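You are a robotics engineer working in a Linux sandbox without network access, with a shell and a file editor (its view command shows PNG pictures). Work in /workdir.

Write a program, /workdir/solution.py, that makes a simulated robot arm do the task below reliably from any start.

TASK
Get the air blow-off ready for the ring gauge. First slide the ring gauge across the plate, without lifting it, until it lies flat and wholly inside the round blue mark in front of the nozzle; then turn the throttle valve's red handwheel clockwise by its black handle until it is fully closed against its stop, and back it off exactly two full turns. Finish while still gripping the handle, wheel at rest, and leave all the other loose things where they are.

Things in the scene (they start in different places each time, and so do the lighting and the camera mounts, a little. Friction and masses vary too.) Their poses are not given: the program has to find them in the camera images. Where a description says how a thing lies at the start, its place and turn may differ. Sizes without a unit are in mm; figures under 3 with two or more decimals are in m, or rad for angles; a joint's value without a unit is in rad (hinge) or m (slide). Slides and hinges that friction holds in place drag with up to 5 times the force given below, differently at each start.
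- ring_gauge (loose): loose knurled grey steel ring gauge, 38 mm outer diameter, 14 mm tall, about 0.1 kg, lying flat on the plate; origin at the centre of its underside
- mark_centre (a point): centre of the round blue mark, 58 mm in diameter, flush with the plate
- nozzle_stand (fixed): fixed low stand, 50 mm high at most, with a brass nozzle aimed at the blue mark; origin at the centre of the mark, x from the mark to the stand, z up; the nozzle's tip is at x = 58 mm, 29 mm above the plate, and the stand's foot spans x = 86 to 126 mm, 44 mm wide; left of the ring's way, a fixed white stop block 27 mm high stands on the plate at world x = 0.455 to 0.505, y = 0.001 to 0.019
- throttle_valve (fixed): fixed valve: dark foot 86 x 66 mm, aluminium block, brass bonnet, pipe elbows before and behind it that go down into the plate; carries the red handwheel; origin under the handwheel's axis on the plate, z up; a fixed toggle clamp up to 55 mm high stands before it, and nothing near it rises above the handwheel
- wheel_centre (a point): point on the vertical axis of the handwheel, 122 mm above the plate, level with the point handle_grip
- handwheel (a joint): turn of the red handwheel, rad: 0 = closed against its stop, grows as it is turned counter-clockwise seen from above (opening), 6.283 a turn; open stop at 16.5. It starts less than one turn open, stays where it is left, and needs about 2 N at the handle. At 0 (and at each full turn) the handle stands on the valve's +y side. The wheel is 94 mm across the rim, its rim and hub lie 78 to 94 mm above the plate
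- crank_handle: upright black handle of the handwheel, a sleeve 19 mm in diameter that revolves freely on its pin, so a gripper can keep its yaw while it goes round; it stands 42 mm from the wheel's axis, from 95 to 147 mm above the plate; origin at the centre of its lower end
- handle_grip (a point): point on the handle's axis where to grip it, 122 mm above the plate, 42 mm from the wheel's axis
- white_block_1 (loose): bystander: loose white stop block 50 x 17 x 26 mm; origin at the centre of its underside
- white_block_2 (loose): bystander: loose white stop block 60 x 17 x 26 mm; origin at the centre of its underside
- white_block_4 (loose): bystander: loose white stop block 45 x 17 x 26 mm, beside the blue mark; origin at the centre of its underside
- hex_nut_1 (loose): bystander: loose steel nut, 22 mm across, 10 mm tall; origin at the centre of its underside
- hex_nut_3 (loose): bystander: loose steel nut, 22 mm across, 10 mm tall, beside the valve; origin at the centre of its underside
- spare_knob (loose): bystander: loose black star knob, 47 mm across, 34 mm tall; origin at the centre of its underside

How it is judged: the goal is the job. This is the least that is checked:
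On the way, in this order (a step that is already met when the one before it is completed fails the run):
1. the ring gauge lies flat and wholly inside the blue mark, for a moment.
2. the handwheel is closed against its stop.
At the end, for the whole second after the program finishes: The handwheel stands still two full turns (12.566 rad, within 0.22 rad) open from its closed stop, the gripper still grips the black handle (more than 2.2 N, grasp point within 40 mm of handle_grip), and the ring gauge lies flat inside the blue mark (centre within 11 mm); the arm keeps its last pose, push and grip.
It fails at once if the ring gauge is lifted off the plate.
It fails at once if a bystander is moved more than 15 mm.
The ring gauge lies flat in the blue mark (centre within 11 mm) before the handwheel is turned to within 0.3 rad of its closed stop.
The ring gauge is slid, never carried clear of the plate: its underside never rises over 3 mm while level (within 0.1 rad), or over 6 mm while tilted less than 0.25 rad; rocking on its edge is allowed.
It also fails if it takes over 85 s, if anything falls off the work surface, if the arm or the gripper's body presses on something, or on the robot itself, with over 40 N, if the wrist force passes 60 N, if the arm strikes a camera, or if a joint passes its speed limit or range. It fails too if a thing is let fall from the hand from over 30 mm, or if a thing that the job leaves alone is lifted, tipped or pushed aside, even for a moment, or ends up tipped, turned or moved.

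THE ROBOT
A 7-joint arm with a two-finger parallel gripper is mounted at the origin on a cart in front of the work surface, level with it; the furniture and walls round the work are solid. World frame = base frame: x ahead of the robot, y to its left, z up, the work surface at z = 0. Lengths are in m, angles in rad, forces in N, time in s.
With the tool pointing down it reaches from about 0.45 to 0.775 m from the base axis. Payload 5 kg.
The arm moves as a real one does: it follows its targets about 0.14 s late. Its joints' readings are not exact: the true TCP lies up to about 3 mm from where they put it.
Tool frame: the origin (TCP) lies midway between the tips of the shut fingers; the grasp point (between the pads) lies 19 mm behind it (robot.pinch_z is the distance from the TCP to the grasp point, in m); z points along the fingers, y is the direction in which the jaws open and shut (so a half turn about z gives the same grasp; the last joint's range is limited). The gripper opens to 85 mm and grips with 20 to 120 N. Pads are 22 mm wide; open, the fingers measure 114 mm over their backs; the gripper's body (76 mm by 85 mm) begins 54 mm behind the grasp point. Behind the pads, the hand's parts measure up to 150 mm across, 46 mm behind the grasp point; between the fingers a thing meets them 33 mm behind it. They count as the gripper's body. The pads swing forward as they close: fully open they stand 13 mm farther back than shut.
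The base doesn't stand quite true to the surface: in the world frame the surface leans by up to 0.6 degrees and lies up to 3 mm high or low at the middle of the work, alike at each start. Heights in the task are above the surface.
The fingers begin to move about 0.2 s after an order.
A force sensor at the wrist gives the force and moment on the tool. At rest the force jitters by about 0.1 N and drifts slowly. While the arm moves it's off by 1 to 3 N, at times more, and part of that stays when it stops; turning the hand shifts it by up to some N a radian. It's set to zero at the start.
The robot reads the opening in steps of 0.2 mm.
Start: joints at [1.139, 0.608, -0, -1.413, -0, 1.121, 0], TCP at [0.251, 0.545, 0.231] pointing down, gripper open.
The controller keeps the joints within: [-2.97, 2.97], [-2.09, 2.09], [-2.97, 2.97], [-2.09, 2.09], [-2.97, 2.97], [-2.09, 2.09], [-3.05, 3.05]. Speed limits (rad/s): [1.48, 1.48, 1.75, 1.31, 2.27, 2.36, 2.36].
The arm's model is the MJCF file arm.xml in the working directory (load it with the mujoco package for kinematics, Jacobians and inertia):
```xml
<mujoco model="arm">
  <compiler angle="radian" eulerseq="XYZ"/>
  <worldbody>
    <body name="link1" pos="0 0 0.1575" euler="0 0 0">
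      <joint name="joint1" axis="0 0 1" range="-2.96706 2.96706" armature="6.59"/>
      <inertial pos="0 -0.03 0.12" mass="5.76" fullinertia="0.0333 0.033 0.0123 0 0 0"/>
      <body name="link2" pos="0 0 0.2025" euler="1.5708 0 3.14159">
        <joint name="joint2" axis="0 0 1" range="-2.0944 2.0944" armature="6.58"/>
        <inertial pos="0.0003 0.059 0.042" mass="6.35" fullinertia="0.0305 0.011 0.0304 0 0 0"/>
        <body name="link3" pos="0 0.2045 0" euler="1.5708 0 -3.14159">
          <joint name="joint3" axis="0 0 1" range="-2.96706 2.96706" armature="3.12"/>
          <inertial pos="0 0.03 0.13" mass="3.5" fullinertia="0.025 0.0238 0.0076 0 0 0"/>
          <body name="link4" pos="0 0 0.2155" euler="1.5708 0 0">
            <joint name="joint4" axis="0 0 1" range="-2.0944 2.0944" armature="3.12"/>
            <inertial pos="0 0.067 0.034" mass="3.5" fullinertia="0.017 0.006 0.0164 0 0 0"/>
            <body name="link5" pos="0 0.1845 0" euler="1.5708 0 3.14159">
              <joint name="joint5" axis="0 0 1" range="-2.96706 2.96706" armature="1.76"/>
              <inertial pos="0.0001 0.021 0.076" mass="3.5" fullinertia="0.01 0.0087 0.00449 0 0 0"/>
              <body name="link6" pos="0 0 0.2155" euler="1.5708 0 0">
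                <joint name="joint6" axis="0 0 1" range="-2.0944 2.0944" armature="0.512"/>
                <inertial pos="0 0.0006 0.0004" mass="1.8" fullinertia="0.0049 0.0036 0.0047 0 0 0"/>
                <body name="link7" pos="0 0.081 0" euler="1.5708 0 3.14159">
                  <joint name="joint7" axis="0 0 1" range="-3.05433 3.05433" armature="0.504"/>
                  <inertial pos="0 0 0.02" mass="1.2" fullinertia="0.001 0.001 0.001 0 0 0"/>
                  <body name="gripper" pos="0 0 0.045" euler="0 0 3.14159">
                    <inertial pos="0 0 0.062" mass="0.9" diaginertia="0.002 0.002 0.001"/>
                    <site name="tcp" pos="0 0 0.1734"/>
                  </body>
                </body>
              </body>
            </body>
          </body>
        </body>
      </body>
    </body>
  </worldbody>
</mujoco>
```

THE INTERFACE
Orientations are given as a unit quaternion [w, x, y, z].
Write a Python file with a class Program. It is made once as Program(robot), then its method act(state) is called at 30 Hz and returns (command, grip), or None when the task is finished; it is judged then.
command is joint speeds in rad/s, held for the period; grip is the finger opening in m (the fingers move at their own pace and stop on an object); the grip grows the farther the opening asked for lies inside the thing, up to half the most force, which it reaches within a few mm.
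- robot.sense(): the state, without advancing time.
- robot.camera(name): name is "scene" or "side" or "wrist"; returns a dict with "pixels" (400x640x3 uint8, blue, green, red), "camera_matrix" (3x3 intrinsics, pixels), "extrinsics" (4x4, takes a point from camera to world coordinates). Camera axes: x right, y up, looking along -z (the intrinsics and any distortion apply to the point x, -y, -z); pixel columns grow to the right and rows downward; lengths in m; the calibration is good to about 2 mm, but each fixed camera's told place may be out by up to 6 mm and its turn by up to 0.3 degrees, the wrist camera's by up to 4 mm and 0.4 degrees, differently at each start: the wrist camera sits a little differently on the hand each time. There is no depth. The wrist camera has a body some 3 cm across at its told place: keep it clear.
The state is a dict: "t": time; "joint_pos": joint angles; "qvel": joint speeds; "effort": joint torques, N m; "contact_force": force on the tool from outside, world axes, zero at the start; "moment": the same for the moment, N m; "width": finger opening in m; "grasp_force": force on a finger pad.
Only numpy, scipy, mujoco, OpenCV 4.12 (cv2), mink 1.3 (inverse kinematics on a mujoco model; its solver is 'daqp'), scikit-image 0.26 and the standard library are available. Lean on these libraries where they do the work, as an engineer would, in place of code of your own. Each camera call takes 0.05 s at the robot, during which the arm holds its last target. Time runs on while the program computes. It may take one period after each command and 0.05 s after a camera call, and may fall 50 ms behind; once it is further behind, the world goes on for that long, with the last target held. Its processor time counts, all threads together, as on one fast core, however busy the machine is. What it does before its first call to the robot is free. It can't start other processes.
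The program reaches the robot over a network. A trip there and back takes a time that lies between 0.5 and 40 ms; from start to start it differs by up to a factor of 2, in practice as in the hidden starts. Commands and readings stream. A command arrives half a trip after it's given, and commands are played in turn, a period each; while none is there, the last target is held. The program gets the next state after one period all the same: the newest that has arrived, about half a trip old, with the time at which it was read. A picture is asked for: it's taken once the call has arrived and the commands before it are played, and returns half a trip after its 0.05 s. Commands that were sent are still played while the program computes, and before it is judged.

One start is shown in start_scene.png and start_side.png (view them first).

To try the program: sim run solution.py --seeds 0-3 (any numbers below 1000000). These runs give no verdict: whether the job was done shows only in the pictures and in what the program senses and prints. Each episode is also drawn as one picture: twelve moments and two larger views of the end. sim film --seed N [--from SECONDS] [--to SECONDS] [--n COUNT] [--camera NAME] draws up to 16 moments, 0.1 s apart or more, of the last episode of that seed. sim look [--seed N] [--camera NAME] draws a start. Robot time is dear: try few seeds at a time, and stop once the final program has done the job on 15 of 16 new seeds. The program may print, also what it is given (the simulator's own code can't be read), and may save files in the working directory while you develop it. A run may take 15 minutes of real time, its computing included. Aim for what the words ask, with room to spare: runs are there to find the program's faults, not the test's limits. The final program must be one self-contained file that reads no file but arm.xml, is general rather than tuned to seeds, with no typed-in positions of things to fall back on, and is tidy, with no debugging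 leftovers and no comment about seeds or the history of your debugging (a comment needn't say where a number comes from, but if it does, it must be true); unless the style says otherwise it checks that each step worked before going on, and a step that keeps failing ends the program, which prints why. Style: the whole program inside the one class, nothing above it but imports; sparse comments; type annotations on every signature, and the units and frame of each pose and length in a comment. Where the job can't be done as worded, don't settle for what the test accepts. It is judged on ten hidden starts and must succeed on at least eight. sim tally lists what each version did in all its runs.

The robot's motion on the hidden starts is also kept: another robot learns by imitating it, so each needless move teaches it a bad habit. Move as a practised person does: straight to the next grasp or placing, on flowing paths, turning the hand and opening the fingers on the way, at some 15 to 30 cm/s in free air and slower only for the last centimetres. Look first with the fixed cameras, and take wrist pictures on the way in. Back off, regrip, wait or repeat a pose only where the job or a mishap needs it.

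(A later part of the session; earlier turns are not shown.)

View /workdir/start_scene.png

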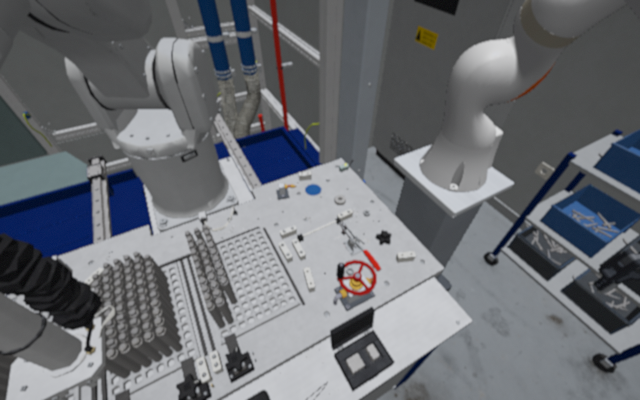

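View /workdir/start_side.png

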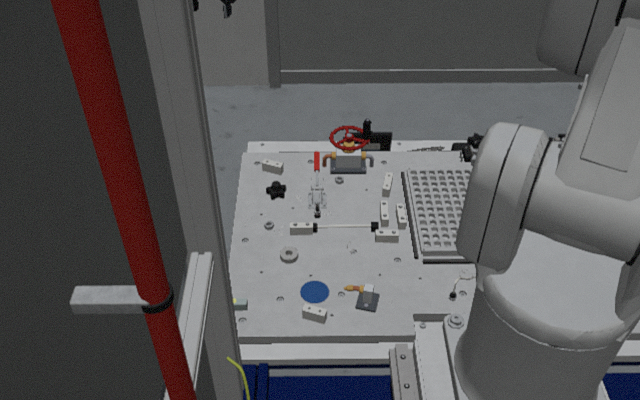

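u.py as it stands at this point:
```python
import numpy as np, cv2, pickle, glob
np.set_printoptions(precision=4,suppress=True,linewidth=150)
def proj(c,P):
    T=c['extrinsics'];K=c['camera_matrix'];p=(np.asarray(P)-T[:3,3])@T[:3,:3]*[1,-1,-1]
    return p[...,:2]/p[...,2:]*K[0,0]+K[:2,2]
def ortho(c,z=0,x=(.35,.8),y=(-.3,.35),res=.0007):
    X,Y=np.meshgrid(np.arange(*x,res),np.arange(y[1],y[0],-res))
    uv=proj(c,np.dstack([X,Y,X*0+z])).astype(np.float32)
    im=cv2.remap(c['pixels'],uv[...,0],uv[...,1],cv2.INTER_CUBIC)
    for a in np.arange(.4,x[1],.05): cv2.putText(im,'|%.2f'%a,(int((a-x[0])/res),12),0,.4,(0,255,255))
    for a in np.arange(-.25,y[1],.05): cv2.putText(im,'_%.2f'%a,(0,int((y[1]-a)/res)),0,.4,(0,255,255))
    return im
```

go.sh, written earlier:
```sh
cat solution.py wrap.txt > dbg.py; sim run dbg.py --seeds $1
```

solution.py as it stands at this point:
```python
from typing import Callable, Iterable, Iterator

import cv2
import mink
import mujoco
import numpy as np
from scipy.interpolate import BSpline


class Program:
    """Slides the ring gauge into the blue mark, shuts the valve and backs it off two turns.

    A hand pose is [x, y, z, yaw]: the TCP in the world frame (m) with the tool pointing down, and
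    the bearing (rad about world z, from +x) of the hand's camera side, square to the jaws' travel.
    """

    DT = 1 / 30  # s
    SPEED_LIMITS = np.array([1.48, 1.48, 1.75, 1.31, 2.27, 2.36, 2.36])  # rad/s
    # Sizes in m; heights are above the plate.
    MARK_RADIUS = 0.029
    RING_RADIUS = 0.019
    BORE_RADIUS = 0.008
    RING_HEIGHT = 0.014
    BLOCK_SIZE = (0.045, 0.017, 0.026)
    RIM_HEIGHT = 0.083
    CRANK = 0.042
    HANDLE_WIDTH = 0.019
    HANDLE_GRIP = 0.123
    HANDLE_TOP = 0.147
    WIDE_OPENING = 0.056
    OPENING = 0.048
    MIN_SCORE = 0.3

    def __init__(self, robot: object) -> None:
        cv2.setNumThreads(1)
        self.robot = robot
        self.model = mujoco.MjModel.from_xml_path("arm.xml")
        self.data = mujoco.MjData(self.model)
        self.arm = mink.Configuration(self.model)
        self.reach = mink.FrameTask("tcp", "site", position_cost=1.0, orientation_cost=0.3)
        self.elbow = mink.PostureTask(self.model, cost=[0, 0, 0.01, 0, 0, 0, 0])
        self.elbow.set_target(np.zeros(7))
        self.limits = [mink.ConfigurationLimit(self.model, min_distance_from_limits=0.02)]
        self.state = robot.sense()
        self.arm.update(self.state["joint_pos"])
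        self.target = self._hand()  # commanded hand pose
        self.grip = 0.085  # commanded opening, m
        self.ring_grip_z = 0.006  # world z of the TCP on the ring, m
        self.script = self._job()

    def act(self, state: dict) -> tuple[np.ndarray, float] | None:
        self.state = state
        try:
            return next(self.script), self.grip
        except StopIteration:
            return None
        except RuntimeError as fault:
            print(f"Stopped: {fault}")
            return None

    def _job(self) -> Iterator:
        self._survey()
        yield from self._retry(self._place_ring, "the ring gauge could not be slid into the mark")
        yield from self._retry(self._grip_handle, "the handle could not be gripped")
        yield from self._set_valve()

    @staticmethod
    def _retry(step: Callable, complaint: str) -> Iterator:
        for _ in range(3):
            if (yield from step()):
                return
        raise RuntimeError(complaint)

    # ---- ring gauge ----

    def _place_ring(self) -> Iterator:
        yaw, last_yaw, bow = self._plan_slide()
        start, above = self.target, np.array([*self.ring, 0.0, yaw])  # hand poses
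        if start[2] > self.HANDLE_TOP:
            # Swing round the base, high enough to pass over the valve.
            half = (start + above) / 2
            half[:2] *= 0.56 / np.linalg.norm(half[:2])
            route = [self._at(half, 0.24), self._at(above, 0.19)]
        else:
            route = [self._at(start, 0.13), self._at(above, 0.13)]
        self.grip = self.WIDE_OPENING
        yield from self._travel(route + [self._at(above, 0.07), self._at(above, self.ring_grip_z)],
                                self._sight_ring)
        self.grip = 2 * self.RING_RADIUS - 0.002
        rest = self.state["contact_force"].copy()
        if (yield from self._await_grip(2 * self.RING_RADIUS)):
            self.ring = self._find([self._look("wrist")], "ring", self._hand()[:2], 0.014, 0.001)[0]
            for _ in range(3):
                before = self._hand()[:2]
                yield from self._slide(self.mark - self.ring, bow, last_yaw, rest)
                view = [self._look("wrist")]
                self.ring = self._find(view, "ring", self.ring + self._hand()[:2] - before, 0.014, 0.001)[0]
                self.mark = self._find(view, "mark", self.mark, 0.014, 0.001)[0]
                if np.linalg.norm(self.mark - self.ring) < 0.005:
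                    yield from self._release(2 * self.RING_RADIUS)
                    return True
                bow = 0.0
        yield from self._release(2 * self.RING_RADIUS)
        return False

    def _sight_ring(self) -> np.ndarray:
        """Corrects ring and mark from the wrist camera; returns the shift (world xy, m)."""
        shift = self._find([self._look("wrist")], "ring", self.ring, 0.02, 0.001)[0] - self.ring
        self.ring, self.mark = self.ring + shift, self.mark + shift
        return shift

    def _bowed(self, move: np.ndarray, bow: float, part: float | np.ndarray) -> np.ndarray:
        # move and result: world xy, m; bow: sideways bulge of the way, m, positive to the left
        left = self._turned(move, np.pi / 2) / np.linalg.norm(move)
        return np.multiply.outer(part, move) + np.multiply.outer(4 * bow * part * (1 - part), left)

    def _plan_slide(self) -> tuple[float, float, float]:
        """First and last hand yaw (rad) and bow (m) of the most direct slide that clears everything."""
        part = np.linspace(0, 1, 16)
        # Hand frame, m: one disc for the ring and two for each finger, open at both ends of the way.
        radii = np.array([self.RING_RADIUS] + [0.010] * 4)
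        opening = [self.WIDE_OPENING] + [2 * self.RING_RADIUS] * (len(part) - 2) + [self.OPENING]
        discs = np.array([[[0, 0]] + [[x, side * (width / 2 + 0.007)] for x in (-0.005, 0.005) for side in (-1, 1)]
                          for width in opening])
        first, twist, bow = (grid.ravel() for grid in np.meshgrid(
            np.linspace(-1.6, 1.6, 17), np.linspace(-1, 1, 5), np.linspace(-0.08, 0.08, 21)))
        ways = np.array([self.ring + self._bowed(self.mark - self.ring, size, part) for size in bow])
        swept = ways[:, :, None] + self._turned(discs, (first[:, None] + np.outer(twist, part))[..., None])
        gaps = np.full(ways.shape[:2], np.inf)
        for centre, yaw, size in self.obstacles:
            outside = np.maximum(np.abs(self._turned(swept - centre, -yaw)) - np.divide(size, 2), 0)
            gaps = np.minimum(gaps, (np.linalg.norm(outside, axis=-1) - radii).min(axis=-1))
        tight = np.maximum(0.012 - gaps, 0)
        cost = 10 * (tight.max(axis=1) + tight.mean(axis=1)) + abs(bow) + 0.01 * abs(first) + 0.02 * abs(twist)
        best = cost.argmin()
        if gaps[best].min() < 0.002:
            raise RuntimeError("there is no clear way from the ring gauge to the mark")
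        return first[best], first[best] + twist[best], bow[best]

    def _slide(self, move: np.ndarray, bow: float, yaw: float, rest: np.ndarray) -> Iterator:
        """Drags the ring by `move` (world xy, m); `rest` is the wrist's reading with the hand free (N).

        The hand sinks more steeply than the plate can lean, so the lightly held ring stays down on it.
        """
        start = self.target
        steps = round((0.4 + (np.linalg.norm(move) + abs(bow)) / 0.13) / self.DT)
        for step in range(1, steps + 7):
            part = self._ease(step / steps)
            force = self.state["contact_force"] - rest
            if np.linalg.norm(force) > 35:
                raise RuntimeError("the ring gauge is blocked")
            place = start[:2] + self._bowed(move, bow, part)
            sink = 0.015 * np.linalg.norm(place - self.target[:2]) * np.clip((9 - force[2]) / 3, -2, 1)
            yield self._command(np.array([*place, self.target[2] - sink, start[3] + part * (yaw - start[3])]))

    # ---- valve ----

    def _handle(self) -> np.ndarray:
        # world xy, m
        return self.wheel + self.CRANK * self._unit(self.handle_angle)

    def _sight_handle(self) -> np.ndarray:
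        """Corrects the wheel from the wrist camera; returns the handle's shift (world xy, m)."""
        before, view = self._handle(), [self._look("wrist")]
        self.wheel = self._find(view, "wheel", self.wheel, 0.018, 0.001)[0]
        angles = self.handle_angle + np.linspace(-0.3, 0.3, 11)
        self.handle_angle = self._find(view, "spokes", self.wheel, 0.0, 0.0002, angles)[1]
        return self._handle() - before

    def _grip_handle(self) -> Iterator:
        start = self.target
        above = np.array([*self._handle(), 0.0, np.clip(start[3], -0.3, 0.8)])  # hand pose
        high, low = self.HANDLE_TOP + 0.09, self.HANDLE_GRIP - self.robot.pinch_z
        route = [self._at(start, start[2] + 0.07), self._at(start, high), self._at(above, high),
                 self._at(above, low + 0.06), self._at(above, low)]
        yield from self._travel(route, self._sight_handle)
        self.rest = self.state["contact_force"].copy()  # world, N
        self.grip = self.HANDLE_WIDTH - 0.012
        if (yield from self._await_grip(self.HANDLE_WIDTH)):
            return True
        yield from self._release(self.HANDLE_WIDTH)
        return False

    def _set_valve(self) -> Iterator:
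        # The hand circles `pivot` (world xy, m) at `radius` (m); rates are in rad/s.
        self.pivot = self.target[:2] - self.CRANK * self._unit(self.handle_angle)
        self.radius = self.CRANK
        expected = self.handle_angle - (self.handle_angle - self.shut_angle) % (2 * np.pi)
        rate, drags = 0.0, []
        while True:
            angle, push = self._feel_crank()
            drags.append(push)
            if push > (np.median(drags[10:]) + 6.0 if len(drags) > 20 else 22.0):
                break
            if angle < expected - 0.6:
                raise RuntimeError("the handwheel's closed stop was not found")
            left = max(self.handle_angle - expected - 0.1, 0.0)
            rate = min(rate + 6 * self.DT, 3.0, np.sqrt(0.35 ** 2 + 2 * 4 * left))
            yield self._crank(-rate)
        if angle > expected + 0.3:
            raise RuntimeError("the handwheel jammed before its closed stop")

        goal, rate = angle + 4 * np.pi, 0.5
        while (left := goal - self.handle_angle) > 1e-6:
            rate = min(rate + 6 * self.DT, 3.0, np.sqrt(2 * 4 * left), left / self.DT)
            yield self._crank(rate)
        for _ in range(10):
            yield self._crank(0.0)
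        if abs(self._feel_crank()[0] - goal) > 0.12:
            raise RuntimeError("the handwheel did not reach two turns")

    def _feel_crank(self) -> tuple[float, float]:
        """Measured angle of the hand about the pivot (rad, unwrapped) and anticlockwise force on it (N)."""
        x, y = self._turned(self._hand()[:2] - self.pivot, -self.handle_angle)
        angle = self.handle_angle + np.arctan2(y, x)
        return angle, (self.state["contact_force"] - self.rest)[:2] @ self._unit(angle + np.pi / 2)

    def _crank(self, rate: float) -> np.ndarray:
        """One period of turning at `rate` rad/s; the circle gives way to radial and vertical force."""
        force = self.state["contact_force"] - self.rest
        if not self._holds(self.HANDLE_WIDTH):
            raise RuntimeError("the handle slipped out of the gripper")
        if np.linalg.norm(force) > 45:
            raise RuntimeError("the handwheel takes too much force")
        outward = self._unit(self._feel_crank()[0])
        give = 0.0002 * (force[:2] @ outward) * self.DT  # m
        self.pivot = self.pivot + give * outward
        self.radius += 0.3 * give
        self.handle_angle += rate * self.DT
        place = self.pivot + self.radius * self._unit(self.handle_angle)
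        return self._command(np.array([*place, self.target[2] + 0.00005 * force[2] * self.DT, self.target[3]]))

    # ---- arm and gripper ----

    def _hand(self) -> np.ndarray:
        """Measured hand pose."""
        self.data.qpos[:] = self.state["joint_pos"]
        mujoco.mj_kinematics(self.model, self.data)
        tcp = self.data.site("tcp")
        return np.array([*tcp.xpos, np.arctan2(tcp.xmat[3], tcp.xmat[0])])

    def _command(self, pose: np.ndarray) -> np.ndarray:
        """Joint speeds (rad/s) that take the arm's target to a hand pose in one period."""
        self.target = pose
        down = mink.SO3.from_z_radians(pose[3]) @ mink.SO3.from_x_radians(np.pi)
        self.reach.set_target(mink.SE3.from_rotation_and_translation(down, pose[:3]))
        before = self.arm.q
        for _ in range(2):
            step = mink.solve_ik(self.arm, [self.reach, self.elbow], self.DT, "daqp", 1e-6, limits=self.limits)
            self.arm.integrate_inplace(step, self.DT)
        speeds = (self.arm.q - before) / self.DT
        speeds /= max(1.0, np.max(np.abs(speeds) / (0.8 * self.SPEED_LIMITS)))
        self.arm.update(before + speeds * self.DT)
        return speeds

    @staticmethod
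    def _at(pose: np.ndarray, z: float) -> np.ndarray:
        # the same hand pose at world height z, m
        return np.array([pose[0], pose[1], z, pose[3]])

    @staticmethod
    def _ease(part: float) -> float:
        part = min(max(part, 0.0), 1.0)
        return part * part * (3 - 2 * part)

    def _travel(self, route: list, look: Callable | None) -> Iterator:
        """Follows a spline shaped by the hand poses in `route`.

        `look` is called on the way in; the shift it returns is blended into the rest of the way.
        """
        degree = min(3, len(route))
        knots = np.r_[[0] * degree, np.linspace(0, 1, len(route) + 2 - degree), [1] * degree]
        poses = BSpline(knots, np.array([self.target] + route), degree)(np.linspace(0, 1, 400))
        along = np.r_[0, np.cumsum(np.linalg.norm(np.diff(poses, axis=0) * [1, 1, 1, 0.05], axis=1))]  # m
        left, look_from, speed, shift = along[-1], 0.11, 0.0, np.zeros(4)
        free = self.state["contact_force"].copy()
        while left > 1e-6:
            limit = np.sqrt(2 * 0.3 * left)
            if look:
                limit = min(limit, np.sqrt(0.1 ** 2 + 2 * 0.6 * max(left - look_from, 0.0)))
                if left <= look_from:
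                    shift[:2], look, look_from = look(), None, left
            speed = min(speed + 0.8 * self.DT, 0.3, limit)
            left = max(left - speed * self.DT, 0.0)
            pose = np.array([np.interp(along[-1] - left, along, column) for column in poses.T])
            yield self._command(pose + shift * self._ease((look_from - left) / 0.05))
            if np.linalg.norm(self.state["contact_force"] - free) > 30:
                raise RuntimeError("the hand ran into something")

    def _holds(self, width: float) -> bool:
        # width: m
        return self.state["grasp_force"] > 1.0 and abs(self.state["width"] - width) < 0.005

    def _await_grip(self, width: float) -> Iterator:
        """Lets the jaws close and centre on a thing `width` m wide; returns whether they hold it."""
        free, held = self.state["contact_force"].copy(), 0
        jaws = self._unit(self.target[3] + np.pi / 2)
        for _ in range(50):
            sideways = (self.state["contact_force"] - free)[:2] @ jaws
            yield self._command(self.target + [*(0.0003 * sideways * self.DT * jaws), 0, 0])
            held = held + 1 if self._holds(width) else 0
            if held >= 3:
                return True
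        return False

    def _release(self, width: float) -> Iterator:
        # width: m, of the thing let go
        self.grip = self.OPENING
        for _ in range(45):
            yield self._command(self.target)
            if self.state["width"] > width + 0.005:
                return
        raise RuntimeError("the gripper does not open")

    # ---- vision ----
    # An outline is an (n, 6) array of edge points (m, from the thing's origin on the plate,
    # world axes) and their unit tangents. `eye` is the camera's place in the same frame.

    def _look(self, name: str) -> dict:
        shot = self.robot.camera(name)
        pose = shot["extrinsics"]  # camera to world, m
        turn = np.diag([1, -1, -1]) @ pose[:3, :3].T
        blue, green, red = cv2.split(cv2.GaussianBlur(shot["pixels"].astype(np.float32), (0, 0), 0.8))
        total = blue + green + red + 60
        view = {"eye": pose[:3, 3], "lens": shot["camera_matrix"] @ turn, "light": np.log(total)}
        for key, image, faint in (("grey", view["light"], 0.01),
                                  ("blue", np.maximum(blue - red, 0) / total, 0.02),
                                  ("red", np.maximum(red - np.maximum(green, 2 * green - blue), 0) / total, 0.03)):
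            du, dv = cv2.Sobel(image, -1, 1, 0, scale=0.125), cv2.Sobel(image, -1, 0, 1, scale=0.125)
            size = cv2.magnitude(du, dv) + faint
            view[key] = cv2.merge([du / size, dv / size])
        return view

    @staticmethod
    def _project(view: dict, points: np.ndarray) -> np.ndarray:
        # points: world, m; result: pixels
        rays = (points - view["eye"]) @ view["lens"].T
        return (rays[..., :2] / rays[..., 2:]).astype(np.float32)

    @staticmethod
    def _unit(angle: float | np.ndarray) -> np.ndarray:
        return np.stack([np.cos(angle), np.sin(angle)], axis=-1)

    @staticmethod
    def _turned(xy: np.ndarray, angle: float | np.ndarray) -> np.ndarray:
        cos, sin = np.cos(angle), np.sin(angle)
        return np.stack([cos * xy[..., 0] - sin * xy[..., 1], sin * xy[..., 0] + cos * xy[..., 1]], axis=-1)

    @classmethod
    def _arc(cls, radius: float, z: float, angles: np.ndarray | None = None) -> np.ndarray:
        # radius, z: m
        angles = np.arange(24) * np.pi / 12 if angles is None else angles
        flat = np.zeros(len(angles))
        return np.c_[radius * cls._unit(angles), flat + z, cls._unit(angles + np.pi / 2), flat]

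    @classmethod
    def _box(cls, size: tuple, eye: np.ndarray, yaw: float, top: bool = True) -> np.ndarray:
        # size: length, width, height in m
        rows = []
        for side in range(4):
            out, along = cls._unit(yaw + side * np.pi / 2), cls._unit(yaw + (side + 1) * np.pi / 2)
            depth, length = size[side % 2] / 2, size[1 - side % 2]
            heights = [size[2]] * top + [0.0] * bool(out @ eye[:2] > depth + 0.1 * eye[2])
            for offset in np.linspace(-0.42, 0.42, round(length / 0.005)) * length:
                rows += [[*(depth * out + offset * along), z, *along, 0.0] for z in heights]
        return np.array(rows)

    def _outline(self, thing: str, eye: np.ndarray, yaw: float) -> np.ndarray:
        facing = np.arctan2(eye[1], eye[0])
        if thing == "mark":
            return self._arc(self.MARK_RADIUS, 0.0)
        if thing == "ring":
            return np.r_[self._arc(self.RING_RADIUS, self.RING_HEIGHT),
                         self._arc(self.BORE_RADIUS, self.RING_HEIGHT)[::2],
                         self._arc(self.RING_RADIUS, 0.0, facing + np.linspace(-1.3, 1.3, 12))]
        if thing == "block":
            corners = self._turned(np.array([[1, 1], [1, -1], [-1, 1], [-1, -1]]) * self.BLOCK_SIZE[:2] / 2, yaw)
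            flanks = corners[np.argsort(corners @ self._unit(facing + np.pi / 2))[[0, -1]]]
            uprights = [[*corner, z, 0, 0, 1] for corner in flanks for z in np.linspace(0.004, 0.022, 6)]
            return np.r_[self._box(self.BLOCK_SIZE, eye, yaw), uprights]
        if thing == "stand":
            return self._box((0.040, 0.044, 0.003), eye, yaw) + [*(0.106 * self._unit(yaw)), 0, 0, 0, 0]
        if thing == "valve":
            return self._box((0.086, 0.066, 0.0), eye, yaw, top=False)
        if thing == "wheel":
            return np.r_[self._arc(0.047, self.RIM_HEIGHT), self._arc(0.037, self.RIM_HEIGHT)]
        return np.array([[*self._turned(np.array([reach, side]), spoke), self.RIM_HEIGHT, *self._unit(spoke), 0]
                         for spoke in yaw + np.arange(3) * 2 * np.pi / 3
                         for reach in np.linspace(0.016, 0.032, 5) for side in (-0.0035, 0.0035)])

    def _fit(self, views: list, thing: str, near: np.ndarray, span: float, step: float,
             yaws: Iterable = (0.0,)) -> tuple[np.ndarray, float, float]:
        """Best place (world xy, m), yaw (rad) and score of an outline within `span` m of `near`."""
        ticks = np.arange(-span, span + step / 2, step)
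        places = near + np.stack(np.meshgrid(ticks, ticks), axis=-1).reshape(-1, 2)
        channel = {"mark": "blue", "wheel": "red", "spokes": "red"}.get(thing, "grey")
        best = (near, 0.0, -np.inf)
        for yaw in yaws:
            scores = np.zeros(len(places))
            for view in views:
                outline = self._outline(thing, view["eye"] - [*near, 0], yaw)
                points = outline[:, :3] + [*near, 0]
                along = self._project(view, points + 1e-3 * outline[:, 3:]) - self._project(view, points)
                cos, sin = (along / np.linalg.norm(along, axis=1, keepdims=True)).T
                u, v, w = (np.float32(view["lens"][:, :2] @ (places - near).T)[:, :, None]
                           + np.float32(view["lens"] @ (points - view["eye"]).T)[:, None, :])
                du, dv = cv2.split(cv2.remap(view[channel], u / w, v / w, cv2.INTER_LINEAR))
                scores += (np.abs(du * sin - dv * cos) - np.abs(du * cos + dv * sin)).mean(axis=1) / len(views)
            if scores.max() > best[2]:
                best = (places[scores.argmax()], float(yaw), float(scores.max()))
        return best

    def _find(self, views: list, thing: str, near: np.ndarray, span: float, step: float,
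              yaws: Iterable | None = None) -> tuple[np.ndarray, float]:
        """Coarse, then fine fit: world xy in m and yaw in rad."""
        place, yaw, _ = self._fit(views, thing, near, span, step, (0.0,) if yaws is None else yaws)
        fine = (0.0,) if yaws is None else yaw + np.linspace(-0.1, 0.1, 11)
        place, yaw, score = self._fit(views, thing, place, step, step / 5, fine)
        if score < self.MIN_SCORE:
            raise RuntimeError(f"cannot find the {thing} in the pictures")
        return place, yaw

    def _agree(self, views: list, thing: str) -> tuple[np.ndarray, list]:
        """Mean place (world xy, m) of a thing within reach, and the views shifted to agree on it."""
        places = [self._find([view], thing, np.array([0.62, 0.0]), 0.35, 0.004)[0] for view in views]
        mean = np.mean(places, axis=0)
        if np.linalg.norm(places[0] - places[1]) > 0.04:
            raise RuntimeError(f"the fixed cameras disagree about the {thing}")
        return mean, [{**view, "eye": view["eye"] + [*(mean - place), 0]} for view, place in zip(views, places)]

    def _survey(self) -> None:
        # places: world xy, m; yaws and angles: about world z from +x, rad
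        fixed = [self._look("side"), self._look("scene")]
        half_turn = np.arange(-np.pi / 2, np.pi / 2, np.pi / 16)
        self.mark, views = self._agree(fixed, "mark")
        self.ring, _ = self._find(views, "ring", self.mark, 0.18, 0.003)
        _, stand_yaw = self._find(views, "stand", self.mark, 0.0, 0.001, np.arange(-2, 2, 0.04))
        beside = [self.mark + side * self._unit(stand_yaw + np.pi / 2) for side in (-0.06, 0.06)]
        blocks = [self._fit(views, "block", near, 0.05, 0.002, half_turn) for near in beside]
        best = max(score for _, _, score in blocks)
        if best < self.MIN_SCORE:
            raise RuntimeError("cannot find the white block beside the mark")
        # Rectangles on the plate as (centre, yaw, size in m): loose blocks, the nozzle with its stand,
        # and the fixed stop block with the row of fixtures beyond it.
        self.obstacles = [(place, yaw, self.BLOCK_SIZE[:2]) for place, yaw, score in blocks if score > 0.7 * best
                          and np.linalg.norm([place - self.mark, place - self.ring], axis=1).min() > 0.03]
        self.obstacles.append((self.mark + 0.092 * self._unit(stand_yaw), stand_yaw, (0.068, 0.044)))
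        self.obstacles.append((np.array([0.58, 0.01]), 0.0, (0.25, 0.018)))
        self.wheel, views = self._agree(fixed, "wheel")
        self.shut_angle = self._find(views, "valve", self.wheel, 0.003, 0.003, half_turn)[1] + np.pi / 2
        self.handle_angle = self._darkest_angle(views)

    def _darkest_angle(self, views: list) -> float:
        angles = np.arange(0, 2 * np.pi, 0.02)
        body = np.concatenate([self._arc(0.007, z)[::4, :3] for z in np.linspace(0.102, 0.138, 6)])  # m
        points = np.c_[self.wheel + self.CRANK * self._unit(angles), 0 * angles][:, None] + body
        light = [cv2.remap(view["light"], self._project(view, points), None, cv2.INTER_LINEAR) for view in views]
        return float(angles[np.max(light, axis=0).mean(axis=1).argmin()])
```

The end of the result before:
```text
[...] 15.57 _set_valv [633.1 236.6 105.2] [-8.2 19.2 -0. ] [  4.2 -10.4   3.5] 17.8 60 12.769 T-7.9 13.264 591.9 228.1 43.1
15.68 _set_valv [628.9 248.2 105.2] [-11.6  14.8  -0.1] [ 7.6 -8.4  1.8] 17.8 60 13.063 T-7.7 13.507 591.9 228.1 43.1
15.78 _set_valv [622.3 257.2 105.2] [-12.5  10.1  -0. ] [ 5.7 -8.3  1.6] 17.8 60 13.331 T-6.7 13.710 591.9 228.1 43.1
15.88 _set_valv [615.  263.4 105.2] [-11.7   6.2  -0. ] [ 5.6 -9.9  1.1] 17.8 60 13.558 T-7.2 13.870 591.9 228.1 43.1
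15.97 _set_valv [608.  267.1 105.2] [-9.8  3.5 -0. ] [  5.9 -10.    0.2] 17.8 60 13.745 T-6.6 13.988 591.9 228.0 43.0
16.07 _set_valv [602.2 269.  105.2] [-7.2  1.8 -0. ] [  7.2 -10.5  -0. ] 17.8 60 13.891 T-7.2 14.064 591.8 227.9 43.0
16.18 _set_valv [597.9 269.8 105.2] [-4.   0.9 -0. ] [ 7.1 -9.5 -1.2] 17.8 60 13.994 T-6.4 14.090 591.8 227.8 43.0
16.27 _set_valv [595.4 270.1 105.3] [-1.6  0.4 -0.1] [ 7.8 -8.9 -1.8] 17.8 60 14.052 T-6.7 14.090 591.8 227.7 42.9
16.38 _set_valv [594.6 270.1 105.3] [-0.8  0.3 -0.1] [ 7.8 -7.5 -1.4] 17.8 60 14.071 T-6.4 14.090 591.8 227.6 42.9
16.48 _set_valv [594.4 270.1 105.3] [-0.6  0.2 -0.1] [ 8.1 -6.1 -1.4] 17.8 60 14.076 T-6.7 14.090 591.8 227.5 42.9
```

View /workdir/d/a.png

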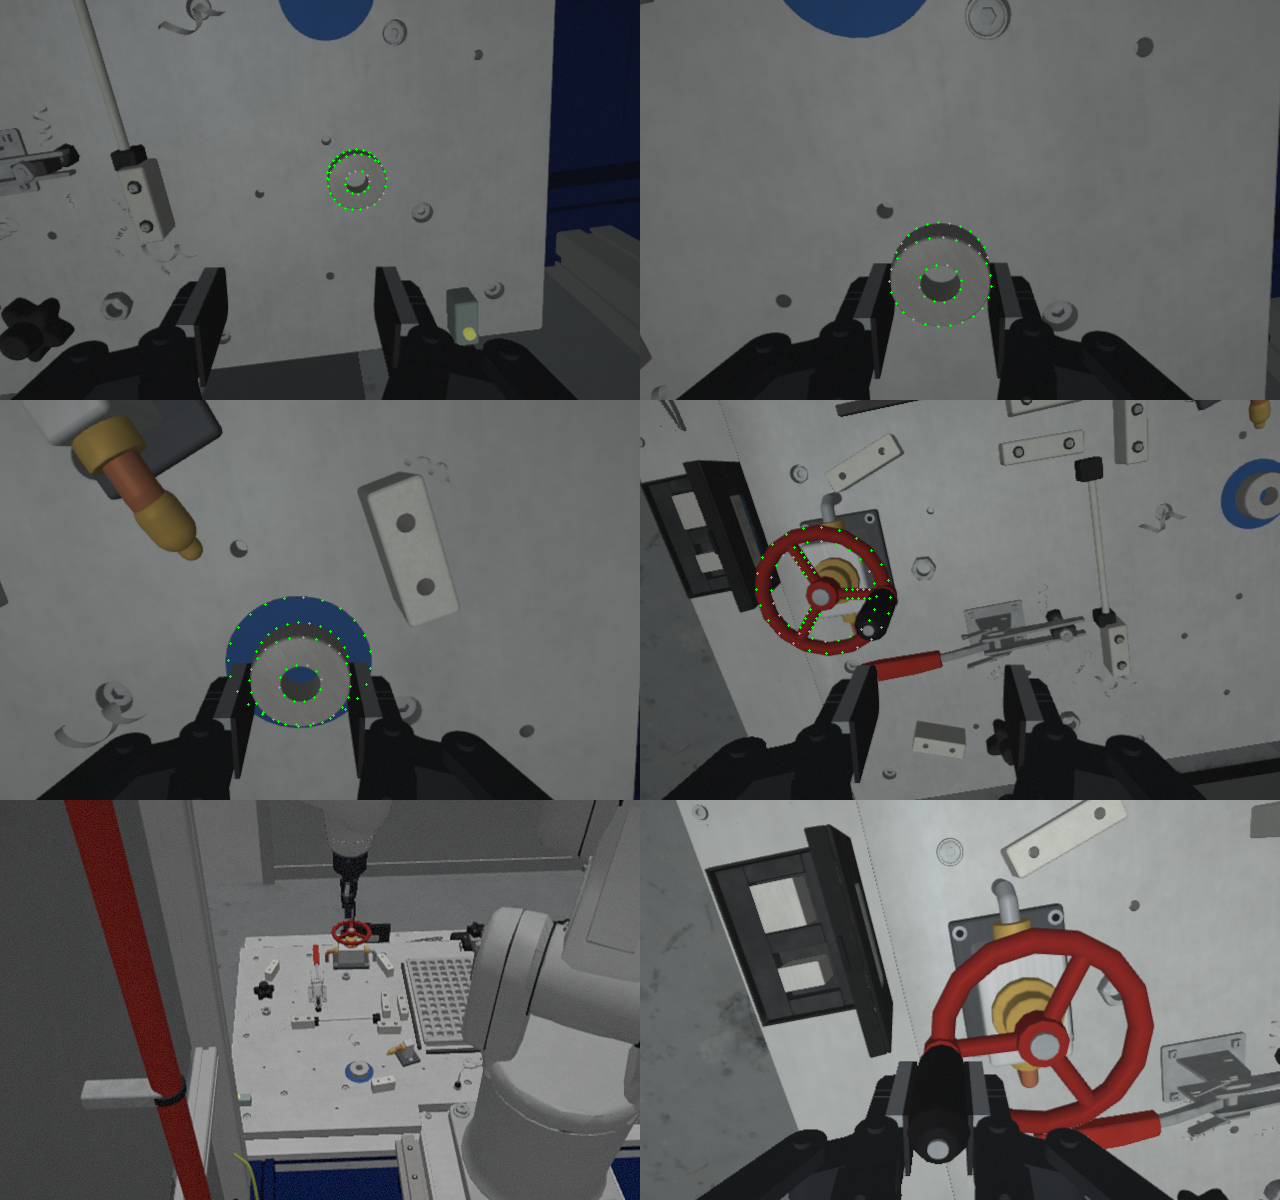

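```bash
cd /workdir; python - <<'E'
from u import *
L,P,F=pickle.load(open(sorted(glob.glob('d/run*'))[-1],'rb'))
import solution
from scipy.optimize import minimize
p=solution.Program.__new__(solution.Program)
class R:
    def camera(s,i):return P[i][2]
p.robot=R()
for i in (5,7):
  v=p._look(i)
  for z in (.08,.083,.086,.089):
    o=[]
    for ri in (.036,.037,.038,.039):
        p._outline=lambda *a:np.r_[p._arc(.047,z),p._arc(ri,z)]
        r=p._fit([v],'wheel',np.array([.592,.229]),.006,.0002);o.append((r[0].round(4).tolist(),round(r[2],2)))
    print(i,z,o)
E
```

```text
5 0.08 [([0.5902, 0.2346], 0.29), ([0.5918, 0.233], 0.35), ([0.5918, 0.2328], 0.42), ([0.5914, 0.2334], 0.39)]
5 0.083 [([0.5914, 0.2328], 0.33), ([0.5924, 0.2316], 0.45), ([0.5924, 0.2316], 0.48), ([0.5922, 0.2318], 0.41)]
5 0.086 [([0.593, 0.2304], 0.41), ([0.593, 0.2304], 0.51), ([0.5928, 0.2304], 0.5), ([0.5924, 0.2306], 0.41)]
5 0.089 [([0.5938, 0.229], 0.47), ([0.5938, 0.229], 0.52), ([0.5934, 0.2292], 0.47), ([0.5932, 0.2292], 0.38)]
7 0.08 [([0.588, 0.2234], 0.2), ([0.5914, 0.2246], 0.23), ([0.5912, 0.2248], 0.25), ([0.5898, 0.226], 0.26)]
7 0.083 [([0.5902, 0.2244], 0.24), ([0.5918, 0.2254], 0.3), ([0.5918, 0.2264], 0.35), ([0.5922, 0.2272], 0.26)]
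7 0.086 [([0.592, 0.226], 0.29), ([0.5928, 0.2266], 0.43), ([0.5926, 0.2266], 0.37), ([0.591, 0.2264], 0.29)]
7 0.089 [([0.5938, 0.2272], 0.38), ([0.5936, 0.2272], 0.45), ([0.593, 0.2274], 0.38), ([0.593, 0.2274], 0.29)]
```

```bash
cd /workdir; python - <<'E'
s=open('solution.py').read()
def rep(a,b):
    global s
    assert s.count(a)==1,a
    s=s.replace(a,b)
rep("MIN_SCORE = 0.3","MIN_SCORE = 0.25")
rep("RIM_HEIGHT = 0.083","RIM_HEIGHT = 0.084")
rep("        self.script =","        self.skew = 0.0  # error in the wrist camera's told place, m along the jaws' travel\n        self.script =")
rep('''        view = {"eye": pose[:3, 3],''','''        skew = self.skew * self._jaws() if name == "wrist" else np.zeros(2)
        view = {"eye": pose[:3, 3] - [*skew, 0],''')
rep('''        self.grip = 2 * self.RING_RADIUS - 0.002
''','')
rep('''        if (yield from self._await_grip(2 * self.RING_RADIUS)):
            self.ring = self._find([self._look("wrist")], "ring", self._hand()[:2], 0.014, 0.001)[0]
''','''        if (yield from self._close_on(2 * self.RING_RADIUS, 0.0018)):
            self._sight_held_ring()
''')
rep('''                bow = 0.0
''','''                bow = 0.0
        else:
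            self.ring_grip_z -= 0.002
''')
rep('''    def _bowed(''','''    def _sight_held_ring(self) -> None:
        """The jaws centre the ring, so any sideways offset seen now is the wrist camera's own error."""
        hand = self._hand()[:2]  # world xy, m
        seen = self._find([self._look("wrist")], "ring", hand, 0.014, 0.001)[0]
        error = (seen - hand) @ self._jaws()  # m
        self.skew += error
        self.ring, self.mark = seen - error * self._jaws(), self.mark - error * self._jaws()

    def _bowed(''')
rep('''        before, view = self._handle(), [self._look("wrist")]
        self.wheel = self._find(view, "wheel", self.wheel, 0.018, 0.001)[0]
''','''        before, view = self._handle(), self._look("wrist")
        rough = self._fit([view], "wheel", self.wheel, 0.018, 0.001)[0]
        # The rim's apparent size settles the camera's height above it (offsets in m).
        views = [{**view, "eye": view["eye"] + [0, 0, dz]} for dz in np.linspace(-0.01, 0.01, 11)]
        view = max(views, key=lambda trial: self._fit([trial], "wheel", rough, 0.004, 0.0004)[2])
        self.wheel = self._find([view], "wheel", rough, 0.004, 0.001)[0]
''')
rep('self._find(view, "spokes"','self._find([view], "spokes"')
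rep('''        high, low = self.HANDLE_TOP + 0.09, self.HANDLE_GRIP - self.robot.pinch_z
        route = [self._at(start, start[2] + 0.07), self._at(start, high), self._at(above, high),
                 self._at(above, low + 0.06), self._at(above, low)]
''','''        high, low = self.HANDLE_TOP + 0.07, self.HANDLE_GRIP - self.robot.pinch_z  # world z, m
        route = [self._at(start, start[2] + 0.09), self._at(0.8 * start + 0.2 * above, high - 0.03),
                 self._at(above, high), self._at(above, low + 0.07), self._at(above, low)]
''')
rep("HANDLE_GRIP = 0.123","HANDLE_GRIP = 0.125")
rep("self._sight_handle)","self._sight_handle, 0.07)")
rep("self._sight_ring)","self._sight_ring, 0.08)")
rep("look: Callable | None) ->","look: Callable | None, look_from: float) ->")
rep("`look` is called on the way in; the shift it returns is blended into the rest of the way.","`look` is called `look_from` m before the end; its shift is blended into the rest of the way.")
rep("left, look_from, speed, shift = along[-1], 0.11, 0.0","left, speed, shift = along[-1], 0.0")
rep("(look_from - left) / 0.05","(look_from - left) / 0.04")
rep('''        self.grip = self.HANDLE_WIDTH - 0.012
        if (yield from self._await_grip(self.HANDLE_WIDTH)):''','''        if (yield from self._close_on(self.HANDLE_WIDTH, 0.006)):''')
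a=s.index("    def _await_grip");b=s.index("    def _release")
s=s[:a]+'''    def _jaws(self) -> np.ndarray:
        # direction of the jaws' travel, world xy
        return self._unit(self.target[3] + np.pi / 2)

    def _close_on(self, width: float, squeeze: float) -> Iterator:
        """Closes `squeeze` m into a thing `width` m wide, centring on it; returns whether it is held."""
        free, shut, held = self.state["contact_force"].copy(), width - squeeze, 0
        self.grip = width + 0.010
        for _ in range(60):
            sideways = (self.state["contact_force"] - free)[:2] @ self._jaws()
            if abs(sideways) < 8.0:
                self.grip = max(self.grip - 0.035 * self.DT, shut)
            yield self._command(self.target + [*(0.0004 * sideways * self.DT * self._jaws()), 0, 0])
            held = held + 1 if self.grip == shut and self._holds(width) else 0
            if held >= 4:
                return True
        return False

'''+s[b:]
rep('''            if push > (np.median(drags[10:]) + 6.0 if len(drags) > 20 else 22.0):
''','''            drag = np.median(drags[10:]) if len(drags) > 20 else 10.0
            if push > drag + (8.0 if angle < expected + 0.3 else 16.0):
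''')
open('solution.py','w').write(s)
w=open('wrap.txt').read()
w=w.replace("""            for n in ('side','wrist'): s.robot.camera(n)
""","""            pk={}
            for l in s.L: pk[l['n']]=max(pk.get(l['n'],0),round(float(np.linalg.norm(l['contact_force']))))
            S=[l for l in s.L if l['n']=='_slide']
            if S: print(pk,'skew %.1f'%(s.skew*1e3),'slide Fz min/med %.1f %.1f gf %.0f dz %.1f'%(min(l['contact_force'][2] for l in S),np.median([l['contact_force'][2] for l in S]),S[-1]['grasp_force'],(S[-1]['h'][2]-S[0]['h'][2])*1e3))
            sv=s._look('side');wv=s._look('wrist')
            m=s._fit([sv],'mark',s.mark,.025,.0005)[0];print('side: ring off %.1f'%(1e3*np.linalg.norm(s._fit([sv],'ring',m,.025,.0005)[0]-m)),end=' ')
            c=s._fit([wv],'wheel',s.wheel,.008,.0004)[0];print('spoke-vs-valve %.3f'%(s._fit([wv],'spokes',c,.001,.0005,s.shut_angle+np.arange(-.6,.6,.01))[1]-s.shut_angle))
""").replace("        if len(s.P)>2:\n            print(","        if len(s.P)>2:\n            print(").replace("s.sc))\n","s.sc),end=' | ')\n").replace("'%.2f'%s.state['t'],thing,p,'d',","thing,")
open('wrap.txt','w').write(w)
E
sh go.sh 0-3
```

```text
seed 0: ran (17.95 s, 0.38 s of it while the program computed)
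  peaks (forces smoothed over 0.04 s; joint_speed as a share of its limit): {'wrist_N': 24.35, 'joint_speed': 0.41}
  printed:
    plan [-0.2 -0.2  0. ] ring [ 0.4678 -0.1248] mark [ 0.5848 -0.1212]
    ring [-0.2  0.8] 0.000 sc 0.74 | ring [ 0. -0.] 0.000 sc 0.77 | ring [ 0.  -0.2] 0.000 sc 0.78 | mark [0.2 1. ] 0.000 sc 0.49 | wheel [ 0.6 -1.6] 0.000 sc 0.54 | spokes [ 0.1 -0.2] -0.020 sc 0.71 | end w 0.0178 gf 59.7 F [ 8.1 -6.5 -0.3]
    stop-vs-seen -0.024 turned 12.559
    d/run_1799215983345.pkl
    {'_travel': 6, '_close_on': 19, '_slide': 13, '_release': 9, '_set_valve': 25, 'end': 10} skew -0.0 slide Fz min/med 4.7 8.8 gf 10 dz 0.2
    side: ring off 6.0 spoke-vs-valve -0.030
seed 1: ran (17.55 s, 0.34 s of it while the program computed)
  peaks (forces smoothed over 0.04 s; joint_speed as a share of its limit): {'wrist_N': 24.76, 'joint_speed': 0.43}
  printed:
    plan [-0.2   -0.7    0.024] ring [ 0.4516 -0.1544] mark [ 0.5056 -0.0476]
    ring [-9.   5.2] 0.000 sc 0.72 | ring [1.4 3.6] 0.000 sc 0.74 | ring [ 0.  -0.4] 0.000 sc 0.72 | mark [2.  1.8] 0.000 sc 0.44 | wheel [-0.2 -1. ] 0.000 sc 0.56 | spokes [-0.   0.1] -0.020 sc 0.71 | end w 0.0178 gf 59.6 F [ 4.9 -0.5 -3.2]
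    stop-vs-seen -0.020 turned 12.560
    d/run_1799215984896.pkl
    {'_travel': 7, '_close_on': 12, '_slide': 12, '_release': 8, '_set_valve': 29, 'end': 6} skew 3.8 slide Fz min/med 6.0 8.3 gf 15 dz 0.4
    side: ring off 3.4 spoke-vs-valve -0.030
seed 2: ran (17.97 s, 0.43 s of it while the program computed)
  peaks (forces smoothed over 0.04 s; joint_speed as a share of its limit): {'wrist_N': 21.12, 'joint_speed': 0.4}
  printed:
    plan [0.4 0.4 0. ] ring [ 0.502  -0.1052] mark [ 0.6076 -0.1136]
    ring [-7.2 -9.4] 0.000 sc 0.72 | ring [0.2 0.6] 0.000 sc 0.73 | ring [-0.4 -0.4] 0.000 sc 0.72 | mark [-0.4  0.2] 0.000 sc 0.52 | wheel [-0.4 -0.2] 0.000 sc 0.60 | spokes [ 0.1 -0.2] -0.000 sc 0.76 | end w 0.0178 gf 60.0 F [ 2.7 -4.2  0.2]
    stop-vs-seen -0.067 turned 12.563
    d/run_1799215986203.pkl
    {'_travel': 5, '_close_on': 8, '_slide': 11, '_release': 8, '_set_valve': 23, 'end': 5} skew 0.5 slide Fz min/med 5.8 7.4 gf 14 dz 0.2
    side: ring off 2.5 spoke-vs-valve -0.120
seed 3: ran (17.25 s, 0.28 s of it while the program computed)
  peaks (forces smoothed over 0.04 s; joint_speed as a share of its limit): {'wrist_N': 25.23, 'joint_speed': 0.41}
  printed:
    plan [0. 0. 0.] ring [ 0.4644 -0.0622] mark [ 0.5268 -0.112 ]
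    ring [-6.8  4. ] 0.000 sc 0.77 | ring [0. 1.] 0.000 sc 0.83 | ring [0.6 0.2] 0.000 sc 0.83 | mark [0.8 0.2] 0.000 sc 0.46 | wheel [ 0.6 -1. ] 0.000 sc 0.59 | spokes [0. 0.] -0.020 sc 0.75 | end w 0.0178 gf 60.2 F [ 7.4 -5.6 -1.7]
    stop-vs-seen -0.039 turned 12.555
    d/run_1799215985182.pkl
    {'_travel': 5, '_close_on': 11, '_slide': 10, '_release': 9, '_set_valve': 27, 'end': 9} skew 1.0 slide Fz min/med 6.0 8.0 gf 11 dz -0.1
    side: ring off 2.1 spoke-vs-valve -0.070
seed 0 drawn, picture: /workdir/pics/film_23_0.png
seed 1 drawn, picture: /workdir/pics/film_23_1.png
seed 2 drawn, picture: /workdir/pics/film_23_2.png
seed 3 drawn, picture: /workdir/pics/film_23_3.png
4 run
```

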